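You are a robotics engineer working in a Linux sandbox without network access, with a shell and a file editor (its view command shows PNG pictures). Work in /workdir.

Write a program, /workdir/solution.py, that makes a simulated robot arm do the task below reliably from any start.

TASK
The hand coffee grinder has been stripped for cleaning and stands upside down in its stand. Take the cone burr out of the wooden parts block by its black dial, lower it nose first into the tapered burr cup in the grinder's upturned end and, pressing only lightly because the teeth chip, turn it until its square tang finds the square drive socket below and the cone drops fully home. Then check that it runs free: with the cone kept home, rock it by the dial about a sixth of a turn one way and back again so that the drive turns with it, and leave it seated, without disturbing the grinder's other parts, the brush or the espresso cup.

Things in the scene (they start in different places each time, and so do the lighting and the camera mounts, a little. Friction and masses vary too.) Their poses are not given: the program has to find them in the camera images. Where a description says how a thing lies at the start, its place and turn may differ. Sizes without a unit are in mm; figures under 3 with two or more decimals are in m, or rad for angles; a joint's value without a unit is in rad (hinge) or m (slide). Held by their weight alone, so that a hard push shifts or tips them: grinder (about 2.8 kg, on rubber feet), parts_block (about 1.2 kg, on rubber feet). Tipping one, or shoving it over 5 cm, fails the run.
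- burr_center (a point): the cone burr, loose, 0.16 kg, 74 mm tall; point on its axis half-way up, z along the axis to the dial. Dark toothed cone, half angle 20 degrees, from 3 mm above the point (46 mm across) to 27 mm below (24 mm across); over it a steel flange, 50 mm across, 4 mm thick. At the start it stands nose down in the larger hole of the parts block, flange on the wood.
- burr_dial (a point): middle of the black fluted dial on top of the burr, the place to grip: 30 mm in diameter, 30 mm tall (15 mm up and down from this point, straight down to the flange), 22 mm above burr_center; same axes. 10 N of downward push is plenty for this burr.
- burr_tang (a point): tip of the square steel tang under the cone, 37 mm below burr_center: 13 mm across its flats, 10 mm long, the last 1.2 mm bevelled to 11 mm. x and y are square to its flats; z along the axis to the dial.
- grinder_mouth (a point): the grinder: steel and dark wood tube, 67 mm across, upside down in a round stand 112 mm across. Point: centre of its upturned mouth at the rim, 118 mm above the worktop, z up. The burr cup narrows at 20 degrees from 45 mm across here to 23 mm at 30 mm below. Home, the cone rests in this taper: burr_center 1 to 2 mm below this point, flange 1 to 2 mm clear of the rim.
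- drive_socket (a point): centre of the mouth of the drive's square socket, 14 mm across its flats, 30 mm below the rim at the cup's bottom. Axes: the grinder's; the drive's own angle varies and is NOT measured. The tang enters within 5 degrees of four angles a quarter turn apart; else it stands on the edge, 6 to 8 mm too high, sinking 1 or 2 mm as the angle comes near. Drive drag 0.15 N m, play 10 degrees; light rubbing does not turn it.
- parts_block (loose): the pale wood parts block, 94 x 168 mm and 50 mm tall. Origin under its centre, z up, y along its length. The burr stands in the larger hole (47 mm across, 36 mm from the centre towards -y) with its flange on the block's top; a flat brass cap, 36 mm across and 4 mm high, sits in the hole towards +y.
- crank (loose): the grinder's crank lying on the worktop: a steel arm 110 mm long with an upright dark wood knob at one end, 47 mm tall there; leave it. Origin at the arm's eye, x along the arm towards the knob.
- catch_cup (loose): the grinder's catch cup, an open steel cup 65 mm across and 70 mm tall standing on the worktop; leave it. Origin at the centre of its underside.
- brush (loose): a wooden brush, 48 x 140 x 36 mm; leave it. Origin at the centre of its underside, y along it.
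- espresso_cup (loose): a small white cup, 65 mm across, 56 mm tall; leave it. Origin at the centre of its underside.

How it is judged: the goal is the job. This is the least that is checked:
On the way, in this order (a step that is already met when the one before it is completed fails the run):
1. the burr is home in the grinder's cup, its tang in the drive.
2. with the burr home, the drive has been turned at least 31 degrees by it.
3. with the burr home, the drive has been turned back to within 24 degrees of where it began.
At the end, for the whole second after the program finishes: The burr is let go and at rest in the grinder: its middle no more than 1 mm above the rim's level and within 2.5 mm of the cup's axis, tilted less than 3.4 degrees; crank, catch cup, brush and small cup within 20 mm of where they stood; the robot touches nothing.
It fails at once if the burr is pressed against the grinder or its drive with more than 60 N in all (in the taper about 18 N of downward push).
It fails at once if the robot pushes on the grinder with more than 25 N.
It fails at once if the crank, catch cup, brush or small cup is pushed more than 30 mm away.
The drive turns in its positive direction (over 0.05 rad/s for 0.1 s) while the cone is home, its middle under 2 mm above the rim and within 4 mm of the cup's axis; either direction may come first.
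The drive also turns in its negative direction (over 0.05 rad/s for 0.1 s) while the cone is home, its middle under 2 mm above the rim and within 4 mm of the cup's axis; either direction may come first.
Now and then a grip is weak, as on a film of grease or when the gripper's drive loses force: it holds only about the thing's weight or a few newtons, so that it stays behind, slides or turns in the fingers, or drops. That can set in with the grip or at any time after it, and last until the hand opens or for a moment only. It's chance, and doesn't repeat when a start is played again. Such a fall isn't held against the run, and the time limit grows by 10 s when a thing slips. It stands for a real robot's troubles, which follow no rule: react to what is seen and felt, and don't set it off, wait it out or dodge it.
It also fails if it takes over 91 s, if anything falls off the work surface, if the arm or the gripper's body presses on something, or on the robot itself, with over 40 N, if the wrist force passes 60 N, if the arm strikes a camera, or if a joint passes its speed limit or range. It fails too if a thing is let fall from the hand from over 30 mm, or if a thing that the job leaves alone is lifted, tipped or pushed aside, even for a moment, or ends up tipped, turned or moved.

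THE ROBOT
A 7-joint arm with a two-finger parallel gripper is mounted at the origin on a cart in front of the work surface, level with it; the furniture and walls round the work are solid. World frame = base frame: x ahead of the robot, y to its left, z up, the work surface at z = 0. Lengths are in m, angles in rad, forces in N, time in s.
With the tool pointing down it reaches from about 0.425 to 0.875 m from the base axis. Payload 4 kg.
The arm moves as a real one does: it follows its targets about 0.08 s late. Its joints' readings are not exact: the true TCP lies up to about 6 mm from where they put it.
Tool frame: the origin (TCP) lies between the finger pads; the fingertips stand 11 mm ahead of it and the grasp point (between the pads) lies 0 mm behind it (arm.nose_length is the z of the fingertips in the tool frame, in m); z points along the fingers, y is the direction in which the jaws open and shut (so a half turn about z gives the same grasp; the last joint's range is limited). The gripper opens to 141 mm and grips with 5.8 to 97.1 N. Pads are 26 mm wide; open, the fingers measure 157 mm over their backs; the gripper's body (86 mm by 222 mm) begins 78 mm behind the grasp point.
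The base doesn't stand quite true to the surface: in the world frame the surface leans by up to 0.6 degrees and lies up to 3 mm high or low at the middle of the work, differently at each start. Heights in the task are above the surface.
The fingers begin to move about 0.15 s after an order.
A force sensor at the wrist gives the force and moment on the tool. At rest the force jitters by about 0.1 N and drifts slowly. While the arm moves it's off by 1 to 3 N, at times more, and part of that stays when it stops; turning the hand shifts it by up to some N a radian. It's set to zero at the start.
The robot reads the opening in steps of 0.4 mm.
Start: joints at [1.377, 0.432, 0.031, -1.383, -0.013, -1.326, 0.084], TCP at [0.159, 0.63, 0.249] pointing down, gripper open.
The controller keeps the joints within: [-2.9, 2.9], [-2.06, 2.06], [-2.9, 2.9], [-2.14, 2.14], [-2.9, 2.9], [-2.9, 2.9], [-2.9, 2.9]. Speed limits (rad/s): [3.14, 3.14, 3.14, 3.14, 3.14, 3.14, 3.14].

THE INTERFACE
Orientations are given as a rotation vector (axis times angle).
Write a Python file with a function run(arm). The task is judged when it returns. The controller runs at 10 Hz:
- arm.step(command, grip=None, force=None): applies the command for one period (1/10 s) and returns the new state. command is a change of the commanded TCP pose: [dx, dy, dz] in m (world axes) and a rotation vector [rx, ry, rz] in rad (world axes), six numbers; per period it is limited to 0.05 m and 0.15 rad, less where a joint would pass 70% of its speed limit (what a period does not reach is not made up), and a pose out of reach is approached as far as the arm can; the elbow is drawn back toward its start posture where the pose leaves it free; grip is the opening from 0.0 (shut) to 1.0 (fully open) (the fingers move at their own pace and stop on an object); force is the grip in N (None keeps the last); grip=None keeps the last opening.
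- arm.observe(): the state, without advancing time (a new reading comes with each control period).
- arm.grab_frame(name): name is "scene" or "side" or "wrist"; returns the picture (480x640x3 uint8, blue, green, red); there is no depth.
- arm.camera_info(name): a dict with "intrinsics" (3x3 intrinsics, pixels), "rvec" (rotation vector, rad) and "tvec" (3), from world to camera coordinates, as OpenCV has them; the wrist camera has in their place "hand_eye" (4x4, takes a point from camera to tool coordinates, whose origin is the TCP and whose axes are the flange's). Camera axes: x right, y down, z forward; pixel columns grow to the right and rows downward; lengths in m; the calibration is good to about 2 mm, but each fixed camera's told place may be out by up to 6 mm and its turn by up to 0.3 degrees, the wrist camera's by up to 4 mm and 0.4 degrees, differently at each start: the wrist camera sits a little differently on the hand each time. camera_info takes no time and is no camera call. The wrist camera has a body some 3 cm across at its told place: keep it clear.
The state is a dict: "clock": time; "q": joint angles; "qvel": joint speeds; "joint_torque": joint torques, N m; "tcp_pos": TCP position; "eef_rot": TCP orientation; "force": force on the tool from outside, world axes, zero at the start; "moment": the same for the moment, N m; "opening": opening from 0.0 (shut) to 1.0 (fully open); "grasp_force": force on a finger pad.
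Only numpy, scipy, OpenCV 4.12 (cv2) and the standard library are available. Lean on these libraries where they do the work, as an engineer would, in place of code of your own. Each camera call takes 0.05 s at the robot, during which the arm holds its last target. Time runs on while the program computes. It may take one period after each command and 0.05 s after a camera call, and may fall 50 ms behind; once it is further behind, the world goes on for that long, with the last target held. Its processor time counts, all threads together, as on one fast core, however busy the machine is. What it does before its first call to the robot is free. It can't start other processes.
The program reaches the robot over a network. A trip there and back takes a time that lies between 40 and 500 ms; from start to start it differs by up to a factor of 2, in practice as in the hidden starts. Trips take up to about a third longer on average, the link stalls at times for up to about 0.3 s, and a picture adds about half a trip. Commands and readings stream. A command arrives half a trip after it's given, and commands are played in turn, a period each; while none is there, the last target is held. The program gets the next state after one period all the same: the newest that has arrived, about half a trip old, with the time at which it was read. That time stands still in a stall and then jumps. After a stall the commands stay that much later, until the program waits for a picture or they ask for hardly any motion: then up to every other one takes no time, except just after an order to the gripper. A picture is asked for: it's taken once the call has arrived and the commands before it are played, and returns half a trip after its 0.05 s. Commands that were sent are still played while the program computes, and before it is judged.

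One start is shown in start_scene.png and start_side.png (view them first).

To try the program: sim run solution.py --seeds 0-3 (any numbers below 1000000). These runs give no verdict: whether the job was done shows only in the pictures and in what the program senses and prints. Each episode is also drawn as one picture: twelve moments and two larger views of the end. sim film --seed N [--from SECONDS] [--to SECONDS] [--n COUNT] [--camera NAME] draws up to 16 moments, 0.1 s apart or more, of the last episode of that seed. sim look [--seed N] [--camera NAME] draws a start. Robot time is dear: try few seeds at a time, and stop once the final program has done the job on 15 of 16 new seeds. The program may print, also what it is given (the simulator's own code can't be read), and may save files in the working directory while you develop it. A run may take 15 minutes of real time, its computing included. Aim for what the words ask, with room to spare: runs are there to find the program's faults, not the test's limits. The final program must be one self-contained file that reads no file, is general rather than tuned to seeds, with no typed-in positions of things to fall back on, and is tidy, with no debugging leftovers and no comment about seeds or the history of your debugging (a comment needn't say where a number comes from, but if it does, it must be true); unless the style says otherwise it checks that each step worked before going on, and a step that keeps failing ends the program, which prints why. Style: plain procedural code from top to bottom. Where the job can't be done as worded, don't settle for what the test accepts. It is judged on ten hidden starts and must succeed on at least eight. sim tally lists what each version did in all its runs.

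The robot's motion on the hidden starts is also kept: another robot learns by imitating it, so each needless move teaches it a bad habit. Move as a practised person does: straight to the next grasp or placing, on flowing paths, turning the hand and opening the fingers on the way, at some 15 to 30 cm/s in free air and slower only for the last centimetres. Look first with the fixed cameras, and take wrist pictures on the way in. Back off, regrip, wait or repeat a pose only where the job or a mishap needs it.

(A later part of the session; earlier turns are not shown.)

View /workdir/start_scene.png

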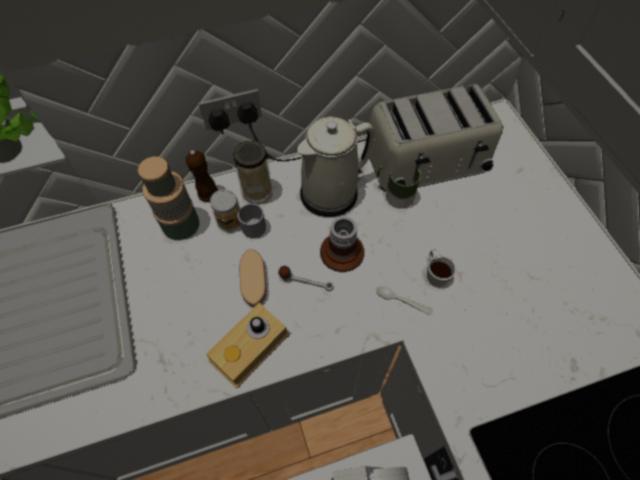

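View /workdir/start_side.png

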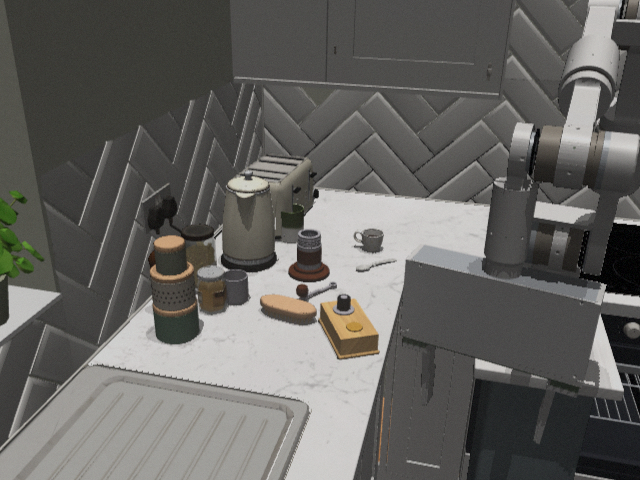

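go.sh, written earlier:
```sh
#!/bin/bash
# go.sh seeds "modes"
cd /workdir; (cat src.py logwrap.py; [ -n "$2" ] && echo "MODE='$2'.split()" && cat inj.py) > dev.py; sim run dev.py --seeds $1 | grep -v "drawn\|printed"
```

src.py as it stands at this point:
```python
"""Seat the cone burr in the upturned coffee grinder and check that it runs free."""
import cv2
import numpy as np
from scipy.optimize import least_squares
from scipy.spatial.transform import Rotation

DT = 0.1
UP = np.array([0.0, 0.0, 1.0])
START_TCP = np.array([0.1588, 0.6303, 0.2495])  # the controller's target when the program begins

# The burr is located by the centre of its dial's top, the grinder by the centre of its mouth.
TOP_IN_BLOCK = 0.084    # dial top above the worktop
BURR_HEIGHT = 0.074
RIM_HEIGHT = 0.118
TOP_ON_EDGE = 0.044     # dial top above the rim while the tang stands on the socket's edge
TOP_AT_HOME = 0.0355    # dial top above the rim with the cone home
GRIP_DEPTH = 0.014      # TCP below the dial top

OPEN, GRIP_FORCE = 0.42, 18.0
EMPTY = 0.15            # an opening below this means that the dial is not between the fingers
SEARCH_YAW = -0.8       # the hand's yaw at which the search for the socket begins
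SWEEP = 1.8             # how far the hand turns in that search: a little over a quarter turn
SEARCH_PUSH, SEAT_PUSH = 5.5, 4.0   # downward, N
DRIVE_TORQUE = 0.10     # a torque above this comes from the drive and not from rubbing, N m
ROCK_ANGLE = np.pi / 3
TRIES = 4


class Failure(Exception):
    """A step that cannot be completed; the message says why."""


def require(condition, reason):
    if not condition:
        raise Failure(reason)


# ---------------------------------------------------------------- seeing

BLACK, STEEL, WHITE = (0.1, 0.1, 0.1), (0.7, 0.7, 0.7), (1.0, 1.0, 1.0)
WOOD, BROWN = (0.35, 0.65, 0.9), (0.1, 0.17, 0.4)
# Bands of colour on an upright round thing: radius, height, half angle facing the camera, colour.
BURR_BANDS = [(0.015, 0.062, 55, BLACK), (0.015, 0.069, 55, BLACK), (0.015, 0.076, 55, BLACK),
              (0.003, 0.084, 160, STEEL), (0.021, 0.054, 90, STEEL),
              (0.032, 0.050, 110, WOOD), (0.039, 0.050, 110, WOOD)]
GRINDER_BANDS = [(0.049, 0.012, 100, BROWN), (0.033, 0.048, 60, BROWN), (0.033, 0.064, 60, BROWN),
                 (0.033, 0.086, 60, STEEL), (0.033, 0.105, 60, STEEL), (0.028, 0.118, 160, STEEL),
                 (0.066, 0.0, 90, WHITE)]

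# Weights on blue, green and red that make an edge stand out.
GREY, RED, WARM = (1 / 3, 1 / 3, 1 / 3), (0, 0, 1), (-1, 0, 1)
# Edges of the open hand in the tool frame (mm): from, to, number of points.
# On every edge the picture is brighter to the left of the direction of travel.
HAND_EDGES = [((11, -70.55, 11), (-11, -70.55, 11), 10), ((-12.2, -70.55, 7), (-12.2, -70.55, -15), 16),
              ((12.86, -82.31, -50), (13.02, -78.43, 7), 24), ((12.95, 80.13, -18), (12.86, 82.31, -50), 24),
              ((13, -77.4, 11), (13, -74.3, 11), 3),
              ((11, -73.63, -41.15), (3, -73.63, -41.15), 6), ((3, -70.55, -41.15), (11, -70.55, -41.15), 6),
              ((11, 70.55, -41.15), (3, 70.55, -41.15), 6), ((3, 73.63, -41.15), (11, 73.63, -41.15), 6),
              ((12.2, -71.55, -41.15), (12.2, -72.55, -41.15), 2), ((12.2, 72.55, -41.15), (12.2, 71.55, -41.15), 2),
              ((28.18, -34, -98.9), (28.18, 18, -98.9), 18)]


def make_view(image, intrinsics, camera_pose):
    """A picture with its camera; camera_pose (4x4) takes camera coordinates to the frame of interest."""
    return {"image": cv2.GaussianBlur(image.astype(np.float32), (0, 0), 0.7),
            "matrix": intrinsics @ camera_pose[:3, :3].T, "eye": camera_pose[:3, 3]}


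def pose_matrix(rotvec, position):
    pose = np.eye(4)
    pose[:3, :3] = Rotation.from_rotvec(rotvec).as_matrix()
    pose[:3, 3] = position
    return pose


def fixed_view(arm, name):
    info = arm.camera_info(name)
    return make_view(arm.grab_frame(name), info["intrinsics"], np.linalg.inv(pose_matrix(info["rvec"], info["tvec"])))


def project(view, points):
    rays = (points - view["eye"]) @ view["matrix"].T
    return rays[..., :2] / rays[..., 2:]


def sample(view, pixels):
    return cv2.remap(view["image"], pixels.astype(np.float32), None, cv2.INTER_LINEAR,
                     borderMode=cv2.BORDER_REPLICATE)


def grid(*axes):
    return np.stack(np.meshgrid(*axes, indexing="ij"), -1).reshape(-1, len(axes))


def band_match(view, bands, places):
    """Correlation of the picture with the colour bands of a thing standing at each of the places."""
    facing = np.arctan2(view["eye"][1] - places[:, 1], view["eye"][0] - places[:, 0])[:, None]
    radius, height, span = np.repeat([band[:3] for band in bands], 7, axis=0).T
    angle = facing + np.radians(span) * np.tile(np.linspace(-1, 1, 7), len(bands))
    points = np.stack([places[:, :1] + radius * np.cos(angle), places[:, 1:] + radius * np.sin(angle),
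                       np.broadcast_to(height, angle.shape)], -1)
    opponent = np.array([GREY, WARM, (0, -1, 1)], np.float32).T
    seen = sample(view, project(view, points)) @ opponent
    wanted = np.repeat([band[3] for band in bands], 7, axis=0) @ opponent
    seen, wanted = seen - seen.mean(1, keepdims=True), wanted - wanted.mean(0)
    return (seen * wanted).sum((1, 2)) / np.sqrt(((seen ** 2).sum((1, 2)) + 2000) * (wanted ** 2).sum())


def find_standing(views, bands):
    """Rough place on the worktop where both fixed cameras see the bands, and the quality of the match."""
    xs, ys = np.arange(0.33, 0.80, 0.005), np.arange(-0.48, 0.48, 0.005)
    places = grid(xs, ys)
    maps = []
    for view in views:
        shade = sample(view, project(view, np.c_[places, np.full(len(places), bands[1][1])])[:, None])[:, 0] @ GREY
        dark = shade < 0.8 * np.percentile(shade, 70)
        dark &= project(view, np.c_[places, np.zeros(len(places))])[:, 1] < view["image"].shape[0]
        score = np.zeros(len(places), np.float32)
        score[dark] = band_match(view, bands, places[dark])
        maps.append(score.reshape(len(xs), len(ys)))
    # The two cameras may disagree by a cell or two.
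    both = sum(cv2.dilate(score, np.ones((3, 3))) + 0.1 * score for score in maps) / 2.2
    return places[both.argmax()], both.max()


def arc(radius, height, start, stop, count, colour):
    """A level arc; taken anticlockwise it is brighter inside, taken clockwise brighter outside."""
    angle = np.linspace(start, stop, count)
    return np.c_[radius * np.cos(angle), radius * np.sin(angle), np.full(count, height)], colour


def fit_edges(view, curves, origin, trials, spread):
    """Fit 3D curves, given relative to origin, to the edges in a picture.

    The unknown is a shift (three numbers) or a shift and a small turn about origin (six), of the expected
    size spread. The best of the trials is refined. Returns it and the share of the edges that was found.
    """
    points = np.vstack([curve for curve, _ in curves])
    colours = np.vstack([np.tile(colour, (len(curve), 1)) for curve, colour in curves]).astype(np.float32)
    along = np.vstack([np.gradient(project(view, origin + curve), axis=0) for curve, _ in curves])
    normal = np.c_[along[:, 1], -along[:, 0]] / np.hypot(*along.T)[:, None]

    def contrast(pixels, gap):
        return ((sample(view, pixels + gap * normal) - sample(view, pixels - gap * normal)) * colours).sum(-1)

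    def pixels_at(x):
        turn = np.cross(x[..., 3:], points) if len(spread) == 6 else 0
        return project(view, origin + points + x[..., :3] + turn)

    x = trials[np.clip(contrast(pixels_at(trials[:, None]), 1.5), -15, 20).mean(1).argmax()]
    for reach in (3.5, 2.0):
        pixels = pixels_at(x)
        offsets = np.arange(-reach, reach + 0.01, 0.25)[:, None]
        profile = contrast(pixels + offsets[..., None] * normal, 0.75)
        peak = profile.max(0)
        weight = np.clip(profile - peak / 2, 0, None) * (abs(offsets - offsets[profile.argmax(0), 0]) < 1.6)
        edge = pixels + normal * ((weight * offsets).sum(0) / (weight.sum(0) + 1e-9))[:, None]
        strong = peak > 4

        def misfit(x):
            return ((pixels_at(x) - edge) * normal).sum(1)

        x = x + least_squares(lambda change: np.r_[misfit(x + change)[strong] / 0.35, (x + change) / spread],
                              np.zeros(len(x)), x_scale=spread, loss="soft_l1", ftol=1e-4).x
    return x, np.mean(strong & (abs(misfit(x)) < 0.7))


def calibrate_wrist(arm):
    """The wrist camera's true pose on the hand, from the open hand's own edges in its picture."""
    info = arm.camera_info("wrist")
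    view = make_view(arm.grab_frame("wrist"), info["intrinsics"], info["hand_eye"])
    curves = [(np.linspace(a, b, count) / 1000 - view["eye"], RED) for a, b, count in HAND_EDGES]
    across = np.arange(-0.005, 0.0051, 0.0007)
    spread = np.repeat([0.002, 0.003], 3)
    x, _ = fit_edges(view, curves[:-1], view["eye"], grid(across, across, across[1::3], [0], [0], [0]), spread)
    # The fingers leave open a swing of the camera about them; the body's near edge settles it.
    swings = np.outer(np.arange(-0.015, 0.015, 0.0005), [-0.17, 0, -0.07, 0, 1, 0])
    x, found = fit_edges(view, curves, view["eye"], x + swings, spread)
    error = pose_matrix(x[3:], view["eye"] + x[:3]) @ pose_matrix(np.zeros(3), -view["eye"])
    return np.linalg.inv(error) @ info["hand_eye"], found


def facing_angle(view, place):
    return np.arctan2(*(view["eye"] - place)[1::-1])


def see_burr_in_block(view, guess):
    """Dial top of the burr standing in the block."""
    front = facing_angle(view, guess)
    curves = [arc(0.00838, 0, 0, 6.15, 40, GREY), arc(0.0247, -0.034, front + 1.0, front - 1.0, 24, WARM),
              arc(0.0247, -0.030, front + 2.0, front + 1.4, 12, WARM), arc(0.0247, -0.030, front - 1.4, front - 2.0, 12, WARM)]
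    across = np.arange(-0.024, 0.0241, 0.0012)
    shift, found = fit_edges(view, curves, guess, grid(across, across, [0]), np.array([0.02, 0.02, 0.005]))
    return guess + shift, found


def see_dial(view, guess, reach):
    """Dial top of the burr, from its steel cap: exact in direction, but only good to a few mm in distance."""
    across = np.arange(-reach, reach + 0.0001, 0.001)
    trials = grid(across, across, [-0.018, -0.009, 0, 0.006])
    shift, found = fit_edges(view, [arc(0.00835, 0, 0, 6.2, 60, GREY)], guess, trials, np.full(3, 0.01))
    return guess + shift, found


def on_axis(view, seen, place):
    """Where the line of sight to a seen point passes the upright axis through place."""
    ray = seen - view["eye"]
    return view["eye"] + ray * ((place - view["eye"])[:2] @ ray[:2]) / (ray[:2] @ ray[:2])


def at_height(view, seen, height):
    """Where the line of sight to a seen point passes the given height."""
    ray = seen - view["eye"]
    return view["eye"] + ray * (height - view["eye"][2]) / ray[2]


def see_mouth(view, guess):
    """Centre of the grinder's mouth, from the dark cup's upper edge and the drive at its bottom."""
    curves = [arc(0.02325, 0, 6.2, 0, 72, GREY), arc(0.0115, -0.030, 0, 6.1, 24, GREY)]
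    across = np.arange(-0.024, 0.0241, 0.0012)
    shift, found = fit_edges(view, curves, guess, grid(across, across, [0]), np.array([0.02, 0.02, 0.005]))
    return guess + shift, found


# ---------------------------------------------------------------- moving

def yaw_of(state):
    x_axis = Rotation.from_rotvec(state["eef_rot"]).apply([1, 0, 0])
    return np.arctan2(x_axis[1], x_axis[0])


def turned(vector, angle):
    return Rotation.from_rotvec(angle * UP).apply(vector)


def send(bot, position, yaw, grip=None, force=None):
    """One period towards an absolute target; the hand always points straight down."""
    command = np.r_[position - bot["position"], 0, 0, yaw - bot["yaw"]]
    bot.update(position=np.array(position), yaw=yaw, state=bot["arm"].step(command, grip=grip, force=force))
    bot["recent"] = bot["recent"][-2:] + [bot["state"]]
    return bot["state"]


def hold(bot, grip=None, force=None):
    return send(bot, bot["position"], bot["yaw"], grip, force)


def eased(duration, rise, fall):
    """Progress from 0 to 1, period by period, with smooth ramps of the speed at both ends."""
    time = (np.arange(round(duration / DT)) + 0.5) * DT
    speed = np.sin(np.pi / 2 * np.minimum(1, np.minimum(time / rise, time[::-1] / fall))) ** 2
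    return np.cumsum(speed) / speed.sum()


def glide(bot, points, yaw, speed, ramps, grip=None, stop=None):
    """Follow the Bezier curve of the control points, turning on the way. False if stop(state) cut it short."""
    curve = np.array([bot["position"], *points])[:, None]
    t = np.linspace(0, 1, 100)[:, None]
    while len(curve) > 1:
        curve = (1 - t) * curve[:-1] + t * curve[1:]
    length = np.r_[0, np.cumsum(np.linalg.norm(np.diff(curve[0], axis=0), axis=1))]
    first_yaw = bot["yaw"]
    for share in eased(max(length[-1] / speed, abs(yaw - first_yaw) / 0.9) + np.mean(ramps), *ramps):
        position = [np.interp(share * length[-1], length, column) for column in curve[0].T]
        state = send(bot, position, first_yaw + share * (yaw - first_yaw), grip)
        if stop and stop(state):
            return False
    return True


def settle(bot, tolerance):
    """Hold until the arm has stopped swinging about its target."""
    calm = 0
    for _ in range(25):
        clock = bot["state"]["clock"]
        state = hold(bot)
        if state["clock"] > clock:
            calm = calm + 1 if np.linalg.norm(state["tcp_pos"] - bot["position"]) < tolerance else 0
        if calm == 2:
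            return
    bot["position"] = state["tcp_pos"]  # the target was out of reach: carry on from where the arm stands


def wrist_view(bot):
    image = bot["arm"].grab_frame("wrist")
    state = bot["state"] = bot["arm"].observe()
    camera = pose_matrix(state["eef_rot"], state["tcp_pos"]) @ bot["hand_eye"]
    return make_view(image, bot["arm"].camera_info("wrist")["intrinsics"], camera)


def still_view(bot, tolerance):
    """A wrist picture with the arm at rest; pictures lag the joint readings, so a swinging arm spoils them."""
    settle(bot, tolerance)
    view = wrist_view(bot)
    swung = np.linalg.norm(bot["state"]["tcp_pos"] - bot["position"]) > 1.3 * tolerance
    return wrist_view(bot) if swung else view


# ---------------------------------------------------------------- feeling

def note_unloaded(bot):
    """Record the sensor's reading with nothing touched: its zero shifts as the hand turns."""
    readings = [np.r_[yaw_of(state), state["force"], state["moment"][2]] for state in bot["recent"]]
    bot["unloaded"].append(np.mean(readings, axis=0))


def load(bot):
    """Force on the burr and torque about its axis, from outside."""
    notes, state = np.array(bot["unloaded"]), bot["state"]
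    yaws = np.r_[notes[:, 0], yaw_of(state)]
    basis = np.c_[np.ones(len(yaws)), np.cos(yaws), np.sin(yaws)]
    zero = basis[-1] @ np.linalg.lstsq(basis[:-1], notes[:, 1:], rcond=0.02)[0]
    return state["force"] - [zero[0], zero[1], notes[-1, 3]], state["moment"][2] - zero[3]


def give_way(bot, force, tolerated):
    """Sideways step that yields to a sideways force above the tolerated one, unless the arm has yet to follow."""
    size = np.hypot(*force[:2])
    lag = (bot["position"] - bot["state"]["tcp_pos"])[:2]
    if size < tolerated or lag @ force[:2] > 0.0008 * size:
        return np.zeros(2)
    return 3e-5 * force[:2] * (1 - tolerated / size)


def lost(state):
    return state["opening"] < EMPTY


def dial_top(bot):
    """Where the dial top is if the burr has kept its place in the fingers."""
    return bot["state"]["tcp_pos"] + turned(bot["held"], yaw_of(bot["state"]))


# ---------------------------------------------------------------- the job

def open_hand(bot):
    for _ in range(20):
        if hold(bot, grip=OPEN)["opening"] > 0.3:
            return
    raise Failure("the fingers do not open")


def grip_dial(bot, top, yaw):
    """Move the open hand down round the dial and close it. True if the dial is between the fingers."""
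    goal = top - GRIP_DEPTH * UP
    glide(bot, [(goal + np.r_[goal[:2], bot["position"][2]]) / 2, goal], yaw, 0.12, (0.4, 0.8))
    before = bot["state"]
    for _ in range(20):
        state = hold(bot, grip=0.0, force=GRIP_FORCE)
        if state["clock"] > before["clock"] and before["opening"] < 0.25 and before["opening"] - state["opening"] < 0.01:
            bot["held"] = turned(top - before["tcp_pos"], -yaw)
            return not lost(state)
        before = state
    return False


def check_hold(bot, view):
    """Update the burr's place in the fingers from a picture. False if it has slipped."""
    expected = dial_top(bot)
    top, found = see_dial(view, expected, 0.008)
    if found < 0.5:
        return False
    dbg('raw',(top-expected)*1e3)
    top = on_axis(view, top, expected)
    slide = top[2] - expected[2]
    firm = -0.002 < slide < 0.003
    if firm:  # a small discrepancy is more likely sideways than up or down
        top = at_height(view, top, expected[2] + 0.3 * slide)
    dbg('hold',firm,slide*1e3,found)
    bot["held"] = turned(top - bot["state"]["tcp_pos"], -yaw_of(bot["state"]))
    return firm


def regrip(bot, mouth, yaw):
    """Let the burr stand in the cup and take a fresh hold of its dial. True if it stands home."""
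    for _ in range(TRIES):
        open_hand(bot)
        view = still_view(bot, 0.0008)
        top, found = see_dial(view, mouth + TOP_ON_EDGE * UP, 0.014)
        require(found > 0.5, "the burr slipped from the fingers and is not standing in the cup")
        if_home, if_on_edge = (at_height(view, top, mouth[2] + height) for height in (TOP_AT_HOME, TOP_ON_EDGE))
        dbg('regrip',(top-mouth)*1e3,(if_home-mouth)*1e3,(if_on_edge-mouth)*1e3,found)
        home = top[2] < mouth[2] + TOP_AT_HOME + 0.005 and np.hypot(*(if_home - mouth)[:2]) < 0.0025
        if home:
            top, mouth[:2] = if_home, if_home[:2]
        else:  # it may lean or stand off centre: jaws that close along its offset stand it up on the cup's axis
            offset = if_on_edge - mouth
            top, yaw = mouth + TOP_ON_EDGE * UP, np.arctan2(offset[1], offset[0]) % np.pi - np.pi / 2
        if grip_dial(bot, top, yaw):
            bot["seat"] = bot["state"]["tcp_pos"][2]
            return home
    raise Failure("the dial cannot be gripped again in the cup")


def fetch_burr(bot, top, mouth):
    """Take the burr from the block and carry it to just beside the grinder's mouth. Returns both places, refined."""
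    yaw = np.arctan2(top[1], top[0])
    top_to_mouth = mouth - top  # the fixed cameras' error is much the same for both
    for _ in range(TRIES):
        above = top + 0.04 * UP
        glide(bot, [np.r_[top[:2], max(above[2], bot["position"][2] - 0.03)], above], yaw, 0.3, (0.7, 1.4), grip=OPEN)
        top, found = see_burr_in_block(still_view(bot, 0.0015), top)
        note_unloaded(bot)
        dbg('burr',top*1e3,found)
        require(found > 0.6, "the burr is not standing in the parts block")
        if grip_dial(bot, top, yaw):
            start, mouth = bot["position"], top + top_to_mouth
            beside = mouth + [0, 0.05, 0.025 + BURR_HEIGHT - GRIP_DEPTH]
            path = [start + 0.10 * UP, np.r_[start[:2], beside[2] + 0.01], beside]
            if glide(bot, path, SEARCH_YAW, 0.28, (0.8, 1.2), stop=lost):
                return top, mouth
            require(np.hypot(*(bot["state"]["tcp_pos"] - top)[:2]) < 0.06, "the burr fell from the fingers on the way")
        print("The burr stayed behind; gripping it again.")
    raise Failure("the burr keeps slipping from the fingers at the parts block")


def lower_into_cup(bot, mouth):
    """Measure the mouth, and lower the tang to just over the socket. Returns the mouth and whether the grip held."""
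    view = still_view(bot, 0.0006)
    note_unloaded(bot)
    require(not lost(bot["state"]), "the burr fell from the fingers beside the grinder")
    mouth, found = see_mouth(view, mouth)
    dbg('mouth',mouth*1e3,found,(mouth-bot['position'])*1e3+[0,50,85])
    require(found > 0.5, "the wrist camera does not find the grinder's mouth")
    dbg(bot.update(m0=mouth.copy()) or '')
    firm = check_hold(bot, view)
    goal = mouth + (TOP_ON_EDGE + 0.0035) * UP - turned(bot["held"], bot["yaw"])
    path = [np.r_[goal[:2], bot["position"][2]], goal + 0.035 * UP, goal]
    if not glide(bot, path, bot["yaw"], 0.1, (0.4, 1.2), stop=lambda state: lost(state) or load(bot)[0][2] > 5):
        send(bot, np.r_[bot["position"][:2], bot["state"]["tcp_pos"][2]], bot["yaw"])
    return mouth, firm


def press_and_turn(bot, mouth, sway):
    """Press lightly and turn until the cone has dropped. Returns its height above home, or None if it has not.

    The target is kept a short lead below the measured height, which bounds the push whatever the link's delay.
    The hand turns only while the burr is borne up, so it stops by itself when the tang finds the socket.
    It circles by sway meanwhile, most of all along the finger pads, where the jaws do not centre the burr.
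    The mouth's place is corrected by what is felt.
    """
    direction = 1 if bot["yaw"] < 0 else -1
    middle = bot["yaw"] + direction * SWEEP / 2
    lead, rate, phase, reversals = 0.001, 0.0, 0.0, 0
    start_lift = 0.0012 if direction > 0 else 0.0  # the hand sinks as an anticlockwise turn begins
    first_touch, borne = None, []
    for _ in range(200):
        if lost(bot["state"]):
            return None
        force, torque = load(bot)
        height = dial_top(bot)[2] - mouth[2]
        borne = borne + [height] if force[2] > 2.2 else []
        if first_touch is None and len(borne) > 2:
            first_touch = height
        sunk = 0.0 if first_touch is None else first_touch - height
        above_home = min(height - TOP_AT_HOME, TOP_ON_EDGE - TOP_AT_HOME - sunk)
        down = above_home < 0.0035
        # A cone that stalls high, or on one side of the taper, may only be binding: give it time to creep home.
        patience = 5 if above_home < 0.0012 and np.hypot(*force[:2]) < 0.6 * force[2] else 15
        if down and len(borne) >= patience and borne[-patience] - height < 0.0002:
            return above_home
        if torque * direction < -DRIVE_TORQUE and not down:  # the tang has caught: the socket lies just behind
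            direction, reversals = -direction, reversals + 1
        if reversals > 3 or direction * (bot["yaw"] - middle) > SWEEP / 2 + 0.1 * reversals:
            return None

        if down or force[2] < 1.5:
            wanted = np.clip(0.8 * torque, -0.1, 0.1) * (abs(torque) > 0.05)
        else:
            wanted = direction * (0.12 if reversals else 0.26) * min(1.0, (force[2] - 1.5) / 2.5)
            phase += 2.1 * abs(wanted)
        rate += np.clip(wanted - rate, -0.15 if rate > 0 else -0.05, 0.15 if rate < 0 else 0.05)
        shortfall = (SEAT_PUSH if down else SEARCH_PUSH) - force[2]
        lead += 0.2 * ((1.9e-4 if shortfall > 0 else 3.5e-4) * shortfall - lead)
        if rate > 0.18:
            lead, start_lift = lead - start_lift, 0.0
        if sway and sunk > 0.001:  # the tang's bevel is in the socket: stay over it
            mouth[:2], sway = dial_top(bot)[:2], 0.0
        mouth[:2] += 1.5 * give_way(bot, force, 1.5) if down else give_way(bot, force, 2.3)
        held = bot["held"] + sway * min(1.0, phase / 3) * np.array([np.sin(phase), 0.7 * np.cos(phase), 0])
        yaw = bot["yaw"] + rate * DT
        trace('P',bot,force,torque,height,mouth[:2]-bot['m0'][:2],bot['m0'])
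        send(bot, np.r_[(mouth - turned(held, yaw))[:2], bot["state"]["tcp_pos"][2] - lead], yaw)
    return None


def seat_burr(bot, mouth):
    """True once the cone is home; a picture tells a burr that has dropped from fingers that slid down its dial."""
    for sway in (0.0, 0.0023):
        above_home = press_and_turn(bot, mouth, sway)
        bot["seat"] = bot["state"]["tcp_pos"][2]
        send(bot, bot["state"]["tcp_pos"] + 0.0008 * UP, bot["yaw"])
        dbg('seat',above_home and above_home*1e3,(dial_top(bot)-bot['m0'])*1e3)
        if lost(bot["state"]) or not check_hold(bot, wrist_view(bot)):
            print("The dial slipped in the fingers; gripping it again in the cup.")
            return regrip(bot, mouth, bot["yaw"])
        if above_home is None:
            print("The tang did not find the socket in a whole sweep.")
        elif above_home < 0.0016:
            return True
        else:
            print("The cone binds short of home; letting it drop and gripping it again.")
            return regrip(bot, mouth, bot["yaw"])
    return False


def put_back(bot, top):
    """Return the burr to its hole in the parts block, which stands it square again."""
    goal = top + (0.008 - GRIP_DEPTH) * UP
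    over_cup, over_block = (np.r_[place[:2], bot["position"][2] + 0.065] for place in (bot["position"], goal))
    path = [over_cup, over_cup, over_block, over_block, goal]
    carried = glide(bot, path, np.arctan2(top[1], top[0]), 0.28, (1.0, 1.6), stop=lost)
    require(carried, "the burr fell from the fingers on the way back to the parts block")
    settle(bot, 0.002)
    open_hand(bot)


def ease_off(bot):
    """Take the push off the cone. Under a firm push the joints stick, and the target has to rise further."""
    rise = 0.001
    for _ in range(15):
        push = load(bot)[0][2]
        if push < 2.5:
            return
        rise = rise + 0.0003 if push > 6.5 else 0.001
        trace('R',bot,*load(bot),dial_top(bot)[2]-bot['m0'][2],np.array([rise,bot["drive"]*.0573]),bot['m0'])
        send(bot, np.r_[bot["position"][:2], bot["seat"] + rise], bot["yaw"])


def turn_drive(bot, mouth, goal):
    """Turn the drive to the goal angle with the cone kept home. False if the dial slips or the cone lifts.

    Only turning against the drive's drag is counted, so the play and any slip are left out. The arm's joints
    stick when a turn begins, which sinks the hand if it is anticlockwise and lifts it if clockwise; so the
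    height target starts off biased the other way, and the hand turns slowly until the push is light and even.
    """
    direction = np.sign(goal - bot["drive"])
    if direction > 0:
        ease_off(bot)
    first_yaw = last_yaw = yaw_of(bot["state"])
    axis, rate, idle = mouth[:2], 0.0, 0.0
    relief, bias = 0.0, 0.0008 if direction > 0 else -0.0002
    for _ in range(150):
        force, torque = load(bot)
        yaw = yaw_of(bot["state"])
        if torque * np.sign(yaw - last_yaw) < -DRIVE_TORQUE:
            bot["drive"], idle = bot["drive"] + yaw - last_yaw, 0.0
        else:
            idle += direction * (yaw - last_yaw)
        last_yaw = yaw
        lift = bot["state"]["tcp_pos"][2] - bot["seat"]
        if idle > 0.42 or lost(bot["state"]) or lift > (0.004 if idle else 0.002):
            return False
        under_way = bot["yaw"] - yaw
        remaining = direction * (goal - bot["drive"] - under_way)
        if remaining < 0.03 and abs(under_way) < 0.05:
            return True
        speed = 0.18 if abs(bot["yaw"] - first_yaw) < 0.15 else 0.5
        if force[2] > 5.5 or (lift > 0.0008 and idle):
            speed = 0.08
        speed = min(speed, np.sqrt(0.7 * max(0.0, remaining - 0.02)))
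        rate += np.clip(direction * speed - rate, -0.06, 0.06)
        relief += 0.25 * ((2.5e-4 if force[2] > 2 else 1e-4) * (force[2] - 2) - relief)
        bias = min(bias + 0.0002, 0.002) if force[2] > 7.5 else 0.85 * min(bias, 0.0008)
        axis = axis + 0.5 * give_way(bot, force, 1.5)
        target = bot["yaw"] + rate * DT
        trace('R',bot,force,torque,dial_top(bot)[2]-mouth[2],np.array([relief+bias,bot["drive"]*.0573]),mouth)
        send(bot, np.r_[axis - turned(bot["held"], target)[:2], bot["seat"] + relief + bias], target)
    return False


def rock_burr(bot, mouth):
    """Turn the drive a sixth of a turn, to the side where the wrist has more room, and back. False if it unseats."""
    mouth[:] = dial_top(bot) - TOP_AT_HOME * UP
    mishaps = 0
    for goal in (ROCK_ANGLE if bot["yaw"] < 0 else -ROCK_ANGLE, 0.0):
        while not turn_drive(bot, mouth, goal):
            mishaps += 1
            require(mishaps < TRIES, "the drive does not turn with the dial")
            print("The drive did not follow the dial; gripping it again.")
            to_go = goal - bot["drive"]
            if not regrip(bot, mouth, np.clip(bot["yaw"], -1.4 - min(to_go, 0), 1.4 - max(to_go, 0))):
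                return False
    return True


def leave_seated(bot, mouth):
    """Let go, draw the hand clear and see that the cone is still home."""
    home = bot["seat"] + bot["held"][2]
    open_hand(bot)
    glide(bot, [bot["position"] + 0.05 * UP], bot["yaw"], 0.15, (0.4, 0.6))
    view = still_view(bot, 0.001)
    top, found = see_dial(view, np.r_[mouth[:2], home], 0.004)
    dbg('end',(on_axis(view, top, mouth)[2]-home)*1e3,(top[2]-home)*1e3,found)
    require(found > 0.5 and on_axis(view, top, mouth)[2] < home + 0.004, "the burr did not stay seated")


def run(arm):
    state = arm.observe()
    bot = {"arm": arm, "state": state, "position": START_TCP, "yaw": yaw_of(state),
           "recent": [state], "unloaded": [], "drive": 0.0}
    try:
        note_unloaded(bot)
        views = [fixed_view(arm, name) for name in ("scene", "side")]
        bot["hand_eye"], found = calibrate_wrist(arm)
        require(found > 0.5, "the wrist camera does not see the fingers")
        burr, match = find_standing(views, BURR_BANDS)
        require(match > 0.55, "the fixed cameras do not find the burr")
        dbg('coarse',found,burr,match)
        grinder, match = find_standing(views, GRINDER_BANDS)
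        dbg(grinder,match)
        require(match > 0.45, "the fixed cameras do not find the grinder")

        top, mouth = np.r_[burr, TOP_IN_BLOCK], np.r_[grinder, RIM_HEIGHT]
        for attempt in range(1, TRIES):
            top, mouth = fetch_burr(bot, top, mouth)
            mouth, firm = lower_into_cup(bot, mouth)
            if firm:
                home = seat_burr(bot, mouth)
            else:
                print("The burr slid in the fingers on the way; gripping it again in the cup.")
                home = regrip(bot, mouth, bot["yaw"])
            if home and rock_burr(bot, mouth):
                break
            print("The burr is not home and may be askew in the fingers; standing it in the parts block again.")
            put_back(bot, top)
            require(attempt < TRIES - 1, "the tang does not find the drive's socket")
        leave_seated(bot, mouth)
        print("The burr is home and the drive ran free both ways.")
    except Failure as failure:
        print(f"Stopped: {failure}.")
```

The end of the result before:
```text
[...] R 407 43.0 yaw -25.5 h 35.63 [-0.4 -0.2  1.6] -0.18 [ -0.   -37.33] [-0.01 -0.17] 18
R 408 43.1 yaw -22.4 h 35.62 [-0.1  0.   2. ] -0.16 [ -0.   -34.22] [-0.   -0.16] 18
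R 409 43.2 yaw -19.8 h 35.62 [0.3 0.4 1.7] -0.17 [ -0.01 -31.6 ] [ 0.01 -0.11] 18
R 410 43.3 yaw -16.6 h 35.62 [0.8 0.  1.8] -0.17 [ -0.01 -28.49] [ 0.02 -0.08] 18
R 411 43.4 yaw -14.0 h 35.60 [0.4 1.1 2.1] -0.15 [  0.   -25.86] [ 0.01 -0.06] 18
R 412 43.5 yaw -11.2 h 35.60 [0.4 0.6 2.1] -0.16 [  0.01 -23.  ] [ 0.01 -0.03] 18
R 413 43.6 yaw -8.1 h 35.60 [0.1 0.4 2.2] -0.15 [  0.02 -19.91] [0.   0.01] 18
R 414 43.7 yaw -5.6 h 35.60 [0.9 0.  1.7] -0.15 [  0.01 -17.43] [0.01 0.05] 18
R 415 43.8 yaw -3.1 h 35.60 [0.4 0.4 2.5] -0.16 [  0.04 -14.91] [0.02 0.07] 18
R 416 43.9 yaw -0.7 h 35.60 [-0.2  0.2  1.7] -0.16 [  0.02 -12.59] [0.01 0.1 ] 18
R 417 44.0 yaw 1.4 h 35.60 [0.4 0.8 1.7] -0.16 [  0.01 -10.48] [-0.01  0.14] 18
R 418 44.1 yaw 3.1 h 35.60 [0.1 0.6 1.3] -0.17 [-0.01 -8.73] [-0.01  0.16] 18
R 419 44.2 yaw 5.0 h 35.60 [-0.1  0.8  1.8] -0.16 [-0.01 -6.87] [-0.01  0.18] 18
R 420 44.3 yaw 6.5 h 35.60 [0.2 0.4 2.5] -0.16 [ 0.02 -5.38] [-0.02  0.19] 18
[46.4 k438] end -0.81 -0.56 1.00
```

```bash
cd /workdir && python - <<'E'
s=open('src.py').read()
a='''        bias = min(bias + 0.0002, 0.002) if force[2] > 7.5 else 0.85 * min(bias, 0.0008)
'''
assert a in s
s=s.replace(a,'''        if force[2] > 7.5:
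            bias = min(bias + 0.0002, 0.002)
        elif direction < 0 and remaining < 0.1:  # the hand also sinks as a clockwise turn ends
            bias = 0.0008
        else:
            bias = 0.85 * min(bias, 0.0008)
''')
open('src.py','w').write(s)
E
./go.sh 30-34 | grep -v "raw\|coarse\|k[0-9]*\] $\|k0\]"
```

```text
seed 30: ran (28.87 s, 0.29 s of it while the program computed)
  peaks (forces smoothed over 0.04 s; joint_speed as a share of its limit): {'wrist_N': 7.35, 'joint_speed': 0.28}
    [4.8 k35] burr [555.34 125.29  78.72] 1.00
    [9.5 k76] mouth [578.48 -12.77 110.15] 1.00 [-6.86  6.95 -2.57]
    [9.5 k76] hold True 0.23 0.98
    [15.1 k132] seat 2.98 [ 0.39  0.1  38.48]
    [15.4 k132] hold True 0.24 0.97
    The cone binds short of home; letting it drop and gripping it again.
    [16.5 k141] regrip [-0.39  0.75 36.44] [-0.72  1.04 35.5 ] [ 2.24 -1.57 44.  ] 1.00
    [27.5 k247] end -1.13 -0.06 1.00
    The burr is home and the drive ran free both ways.
    P dur 3.8 yaw -46..-46 maxFz 5.8 maxlat 2.0 maxM 0.02 h 38.4..48.4 touch [38.5]
    R dur 7.5 yaw -46..-48 maxFz 3.4 maxlat 4.7 maxM 0.26 h 35.4..35.9 touch []
    rock load est 31 drive 0..59 end 4
    log 62326 q4 -1.78
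seed 31: ran (33.19 s, 0.21 s of it while the program computed)
  peaks (forces smoothed over 0.04 s; joint_speed as a share of its limit): {'wrist_N': 11.22, 'joint_speed': 0.22}
    [4.2 k32] burr [504.15 208.08  82.25] 1.00
    [9.5 k81] mouth [ 492.25 -120.06  112.18] 1.00 [-1.9   1.86 -4.07]
    [9.5 k81] hold True -1.67 0.98
    [19.7 k183] seat 2.35 [ 0.62  0.75 41.56]
    [20.0 k183] hold True 0.11 1.00
    The cone binds short of home; letting it drop and gripping it again.
    [21.1 k192] regrip [-1.5  -0.8  35.89] [-1.67 -0.81 35.5 ] [ 2.   -0.68 44.  ] 0.98
    [31.8 k296] end -0.74 -2.20 1.00
    The burr is home and the drive ran free both ways.
    P dur 8.3 yaw -46..-5 maxFz 13.4 maxlat 4.1 maxM 0.03 h 41.5..48.2 touch [47.9]
    R dur 7.3 yaw -5..-12 maxFz 6.8 maxlat 6.7 maxM 0.36 h 35.4..36.4 touch [35.4]
    rock load est 43 drive 0..58 end 4
    log 42580 q4 -1.91
seed 32: ran (49.85 s, 0.23 s of it while the program computed)
  peaks (forces smoothed over 0.04 s; joint_speed as a share of its limit): {'wrist_N': 7.6, 'joint_speed': 0.32}
    [4.4 k34] burr [549.66 147.46  81.69] 1.00
    [9.4 k81] mouth [613.47 -67.28 113.42] 1.00 [-1.19  0.26 -2.27]
    [9.4 k81] hold False -4.95 1.00
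    The burr slid in the fingers on the way; gripping it again in the cup.
    [12.2 k107] regrip [ 5.07 -3.29 44.58] [ 2.35 -0.86 35.5 ] [ 4.89 -3.14 44.  ] 1.00
    The burr is not home and may be askew in the fingers; standing it in the parts block again.
    [20.4 k187] burr [549.54 148.28  80.92] 1.00
    [25.2 k233] mouth [613.5  -67.24 113.48] 1.00 [ 0.15 -0.78  0.84]
    [25.2 k233] hold True 0.37 1.00
    [38.5 k366] seat 0.55 [-0.09  0.4  36.79]
    [38.8 k366] hold True 0.02 1.00
    [48.5 k459] end -0.34 -2.42 1.00
    The burr is home and the drive ran free both ways.
    P dur 11.4 yaw -46..15 maxFz 10.0 maxlat 2.4 maxM 0.04 h 36.8..48.0 touch [44.2]
    R dur 7.4 yaw 15..23 maxFz 3.9 maxlat 3.6 maxM 0.23 h 35.5..36.0 touch []
    rock load est 34 drive -59..0 end -5
    log 63388 q4 -1.80
seed 33: ran (51.45 s, 0.2 s of it while the program computed)
  peaks (forces smoothed over 0.04 s; joint_speed as a share of its limit): {'wrist_N': 11.08, 'joint_speed': 0.35}
    [4.3 k32] burr [450.5  169.58  78.11] 0.99
    [9.3 k80] mouth [529.63 -90.13 110.37] 1.00 [-0.87  5.29 -1.74]
    [9.3 k80] hold False -5.74 0.98
    The burr slid in the fingers on the way; gripping it again in the cup.
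    [11.9 k103] regrip [ 5.42 -3.29 44.85] [ 2.78 -0.93 35.5 ] [ 5.18 -3.07 44.  ] 1.00
    The burr is not home and may be askew in the fingers; standing it in the parts block again.
    [20.2 k184] burr [450.08 169.59  79.36] 0.95
    [25.1 k231] mouth [529.49 -90.09 110.16] 1.00 [ 0.29  0.03 -1.45]
    [25.1 k231] hold True 0.27 1.00
    [30.6 k286] seat None [-0.16  0.11 42.  ]
    [30.9 k286] hold True 0.33 0.98
    The tang did not find the socket in a whole sweep.
    [37.1 k348] seat 3.09 [ 0.24  0.06 38.59]
    [37.3 k348] hold True -0.31 0.98
    The cone binds short of home; letting it drop and gripping it again.
    [38.7 k359] regrip [ 0.59  1.55 36.54] [ 0.29  1.88 35.5 ] [ 2.74 -0.82 44.  ] 1.00
    [50.1 k471] end -1.37 -0.27 1.00
    The burr is home and the drive ran free both ways.
    P dur 10.0 yaw -46..-52 maxFz 11.5 maxlat 5.2 maxM 0.16 h 38.5..48.0 touch [45.1]
    R dur 8.3 yaw -52..-57 maxFz 4.2 maxlat 4.5 maxM 0.24 h 35.5..36.0 touch [35.5]
    rock load est 35 drive 0..58 end 3
    log 77960 q4 -2.02
seed 34: ran (31.9 s, 0.19 s of it while the program computed)
  peaks (forces smoothed over 0.04 s; joint_speed as a share of its limit): {'wrist_N': 8.11, 'joint_speed': 0.19}
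    [4.7 k37] burr [506.52 214.93  78.01] 1.00
    [10.1 k88] mouth [ 579.52 -135.88  109.53] 1.00 [-2.   -0.81 -2.47]
    [10.1 k88] hold True 0.42 1.00
    [20.5 k193] seat 1.28 [ 0.06  0.4  36.77]
    [20.8 k193] hold True -0.01 1.00
    [30.6 k287] end -0.94 -2.33 1.00
    The burr is home and the drive ran free both ways.
    P dur 8.6 yaw -46..-22 maxFz 8.8 maxlat 2.7 maxM 0.11 h 36.8..48.0 touch [44.3]
    R dur 7.9 yaw -22..-21 maxFz 4.0 maxlat 5.3 maxM 0.20 h 35.3..36.8 touch [36.8]
    rock load est 29 drive 0..58 end 4
    log 55397 q4 -1.84
5 run
```

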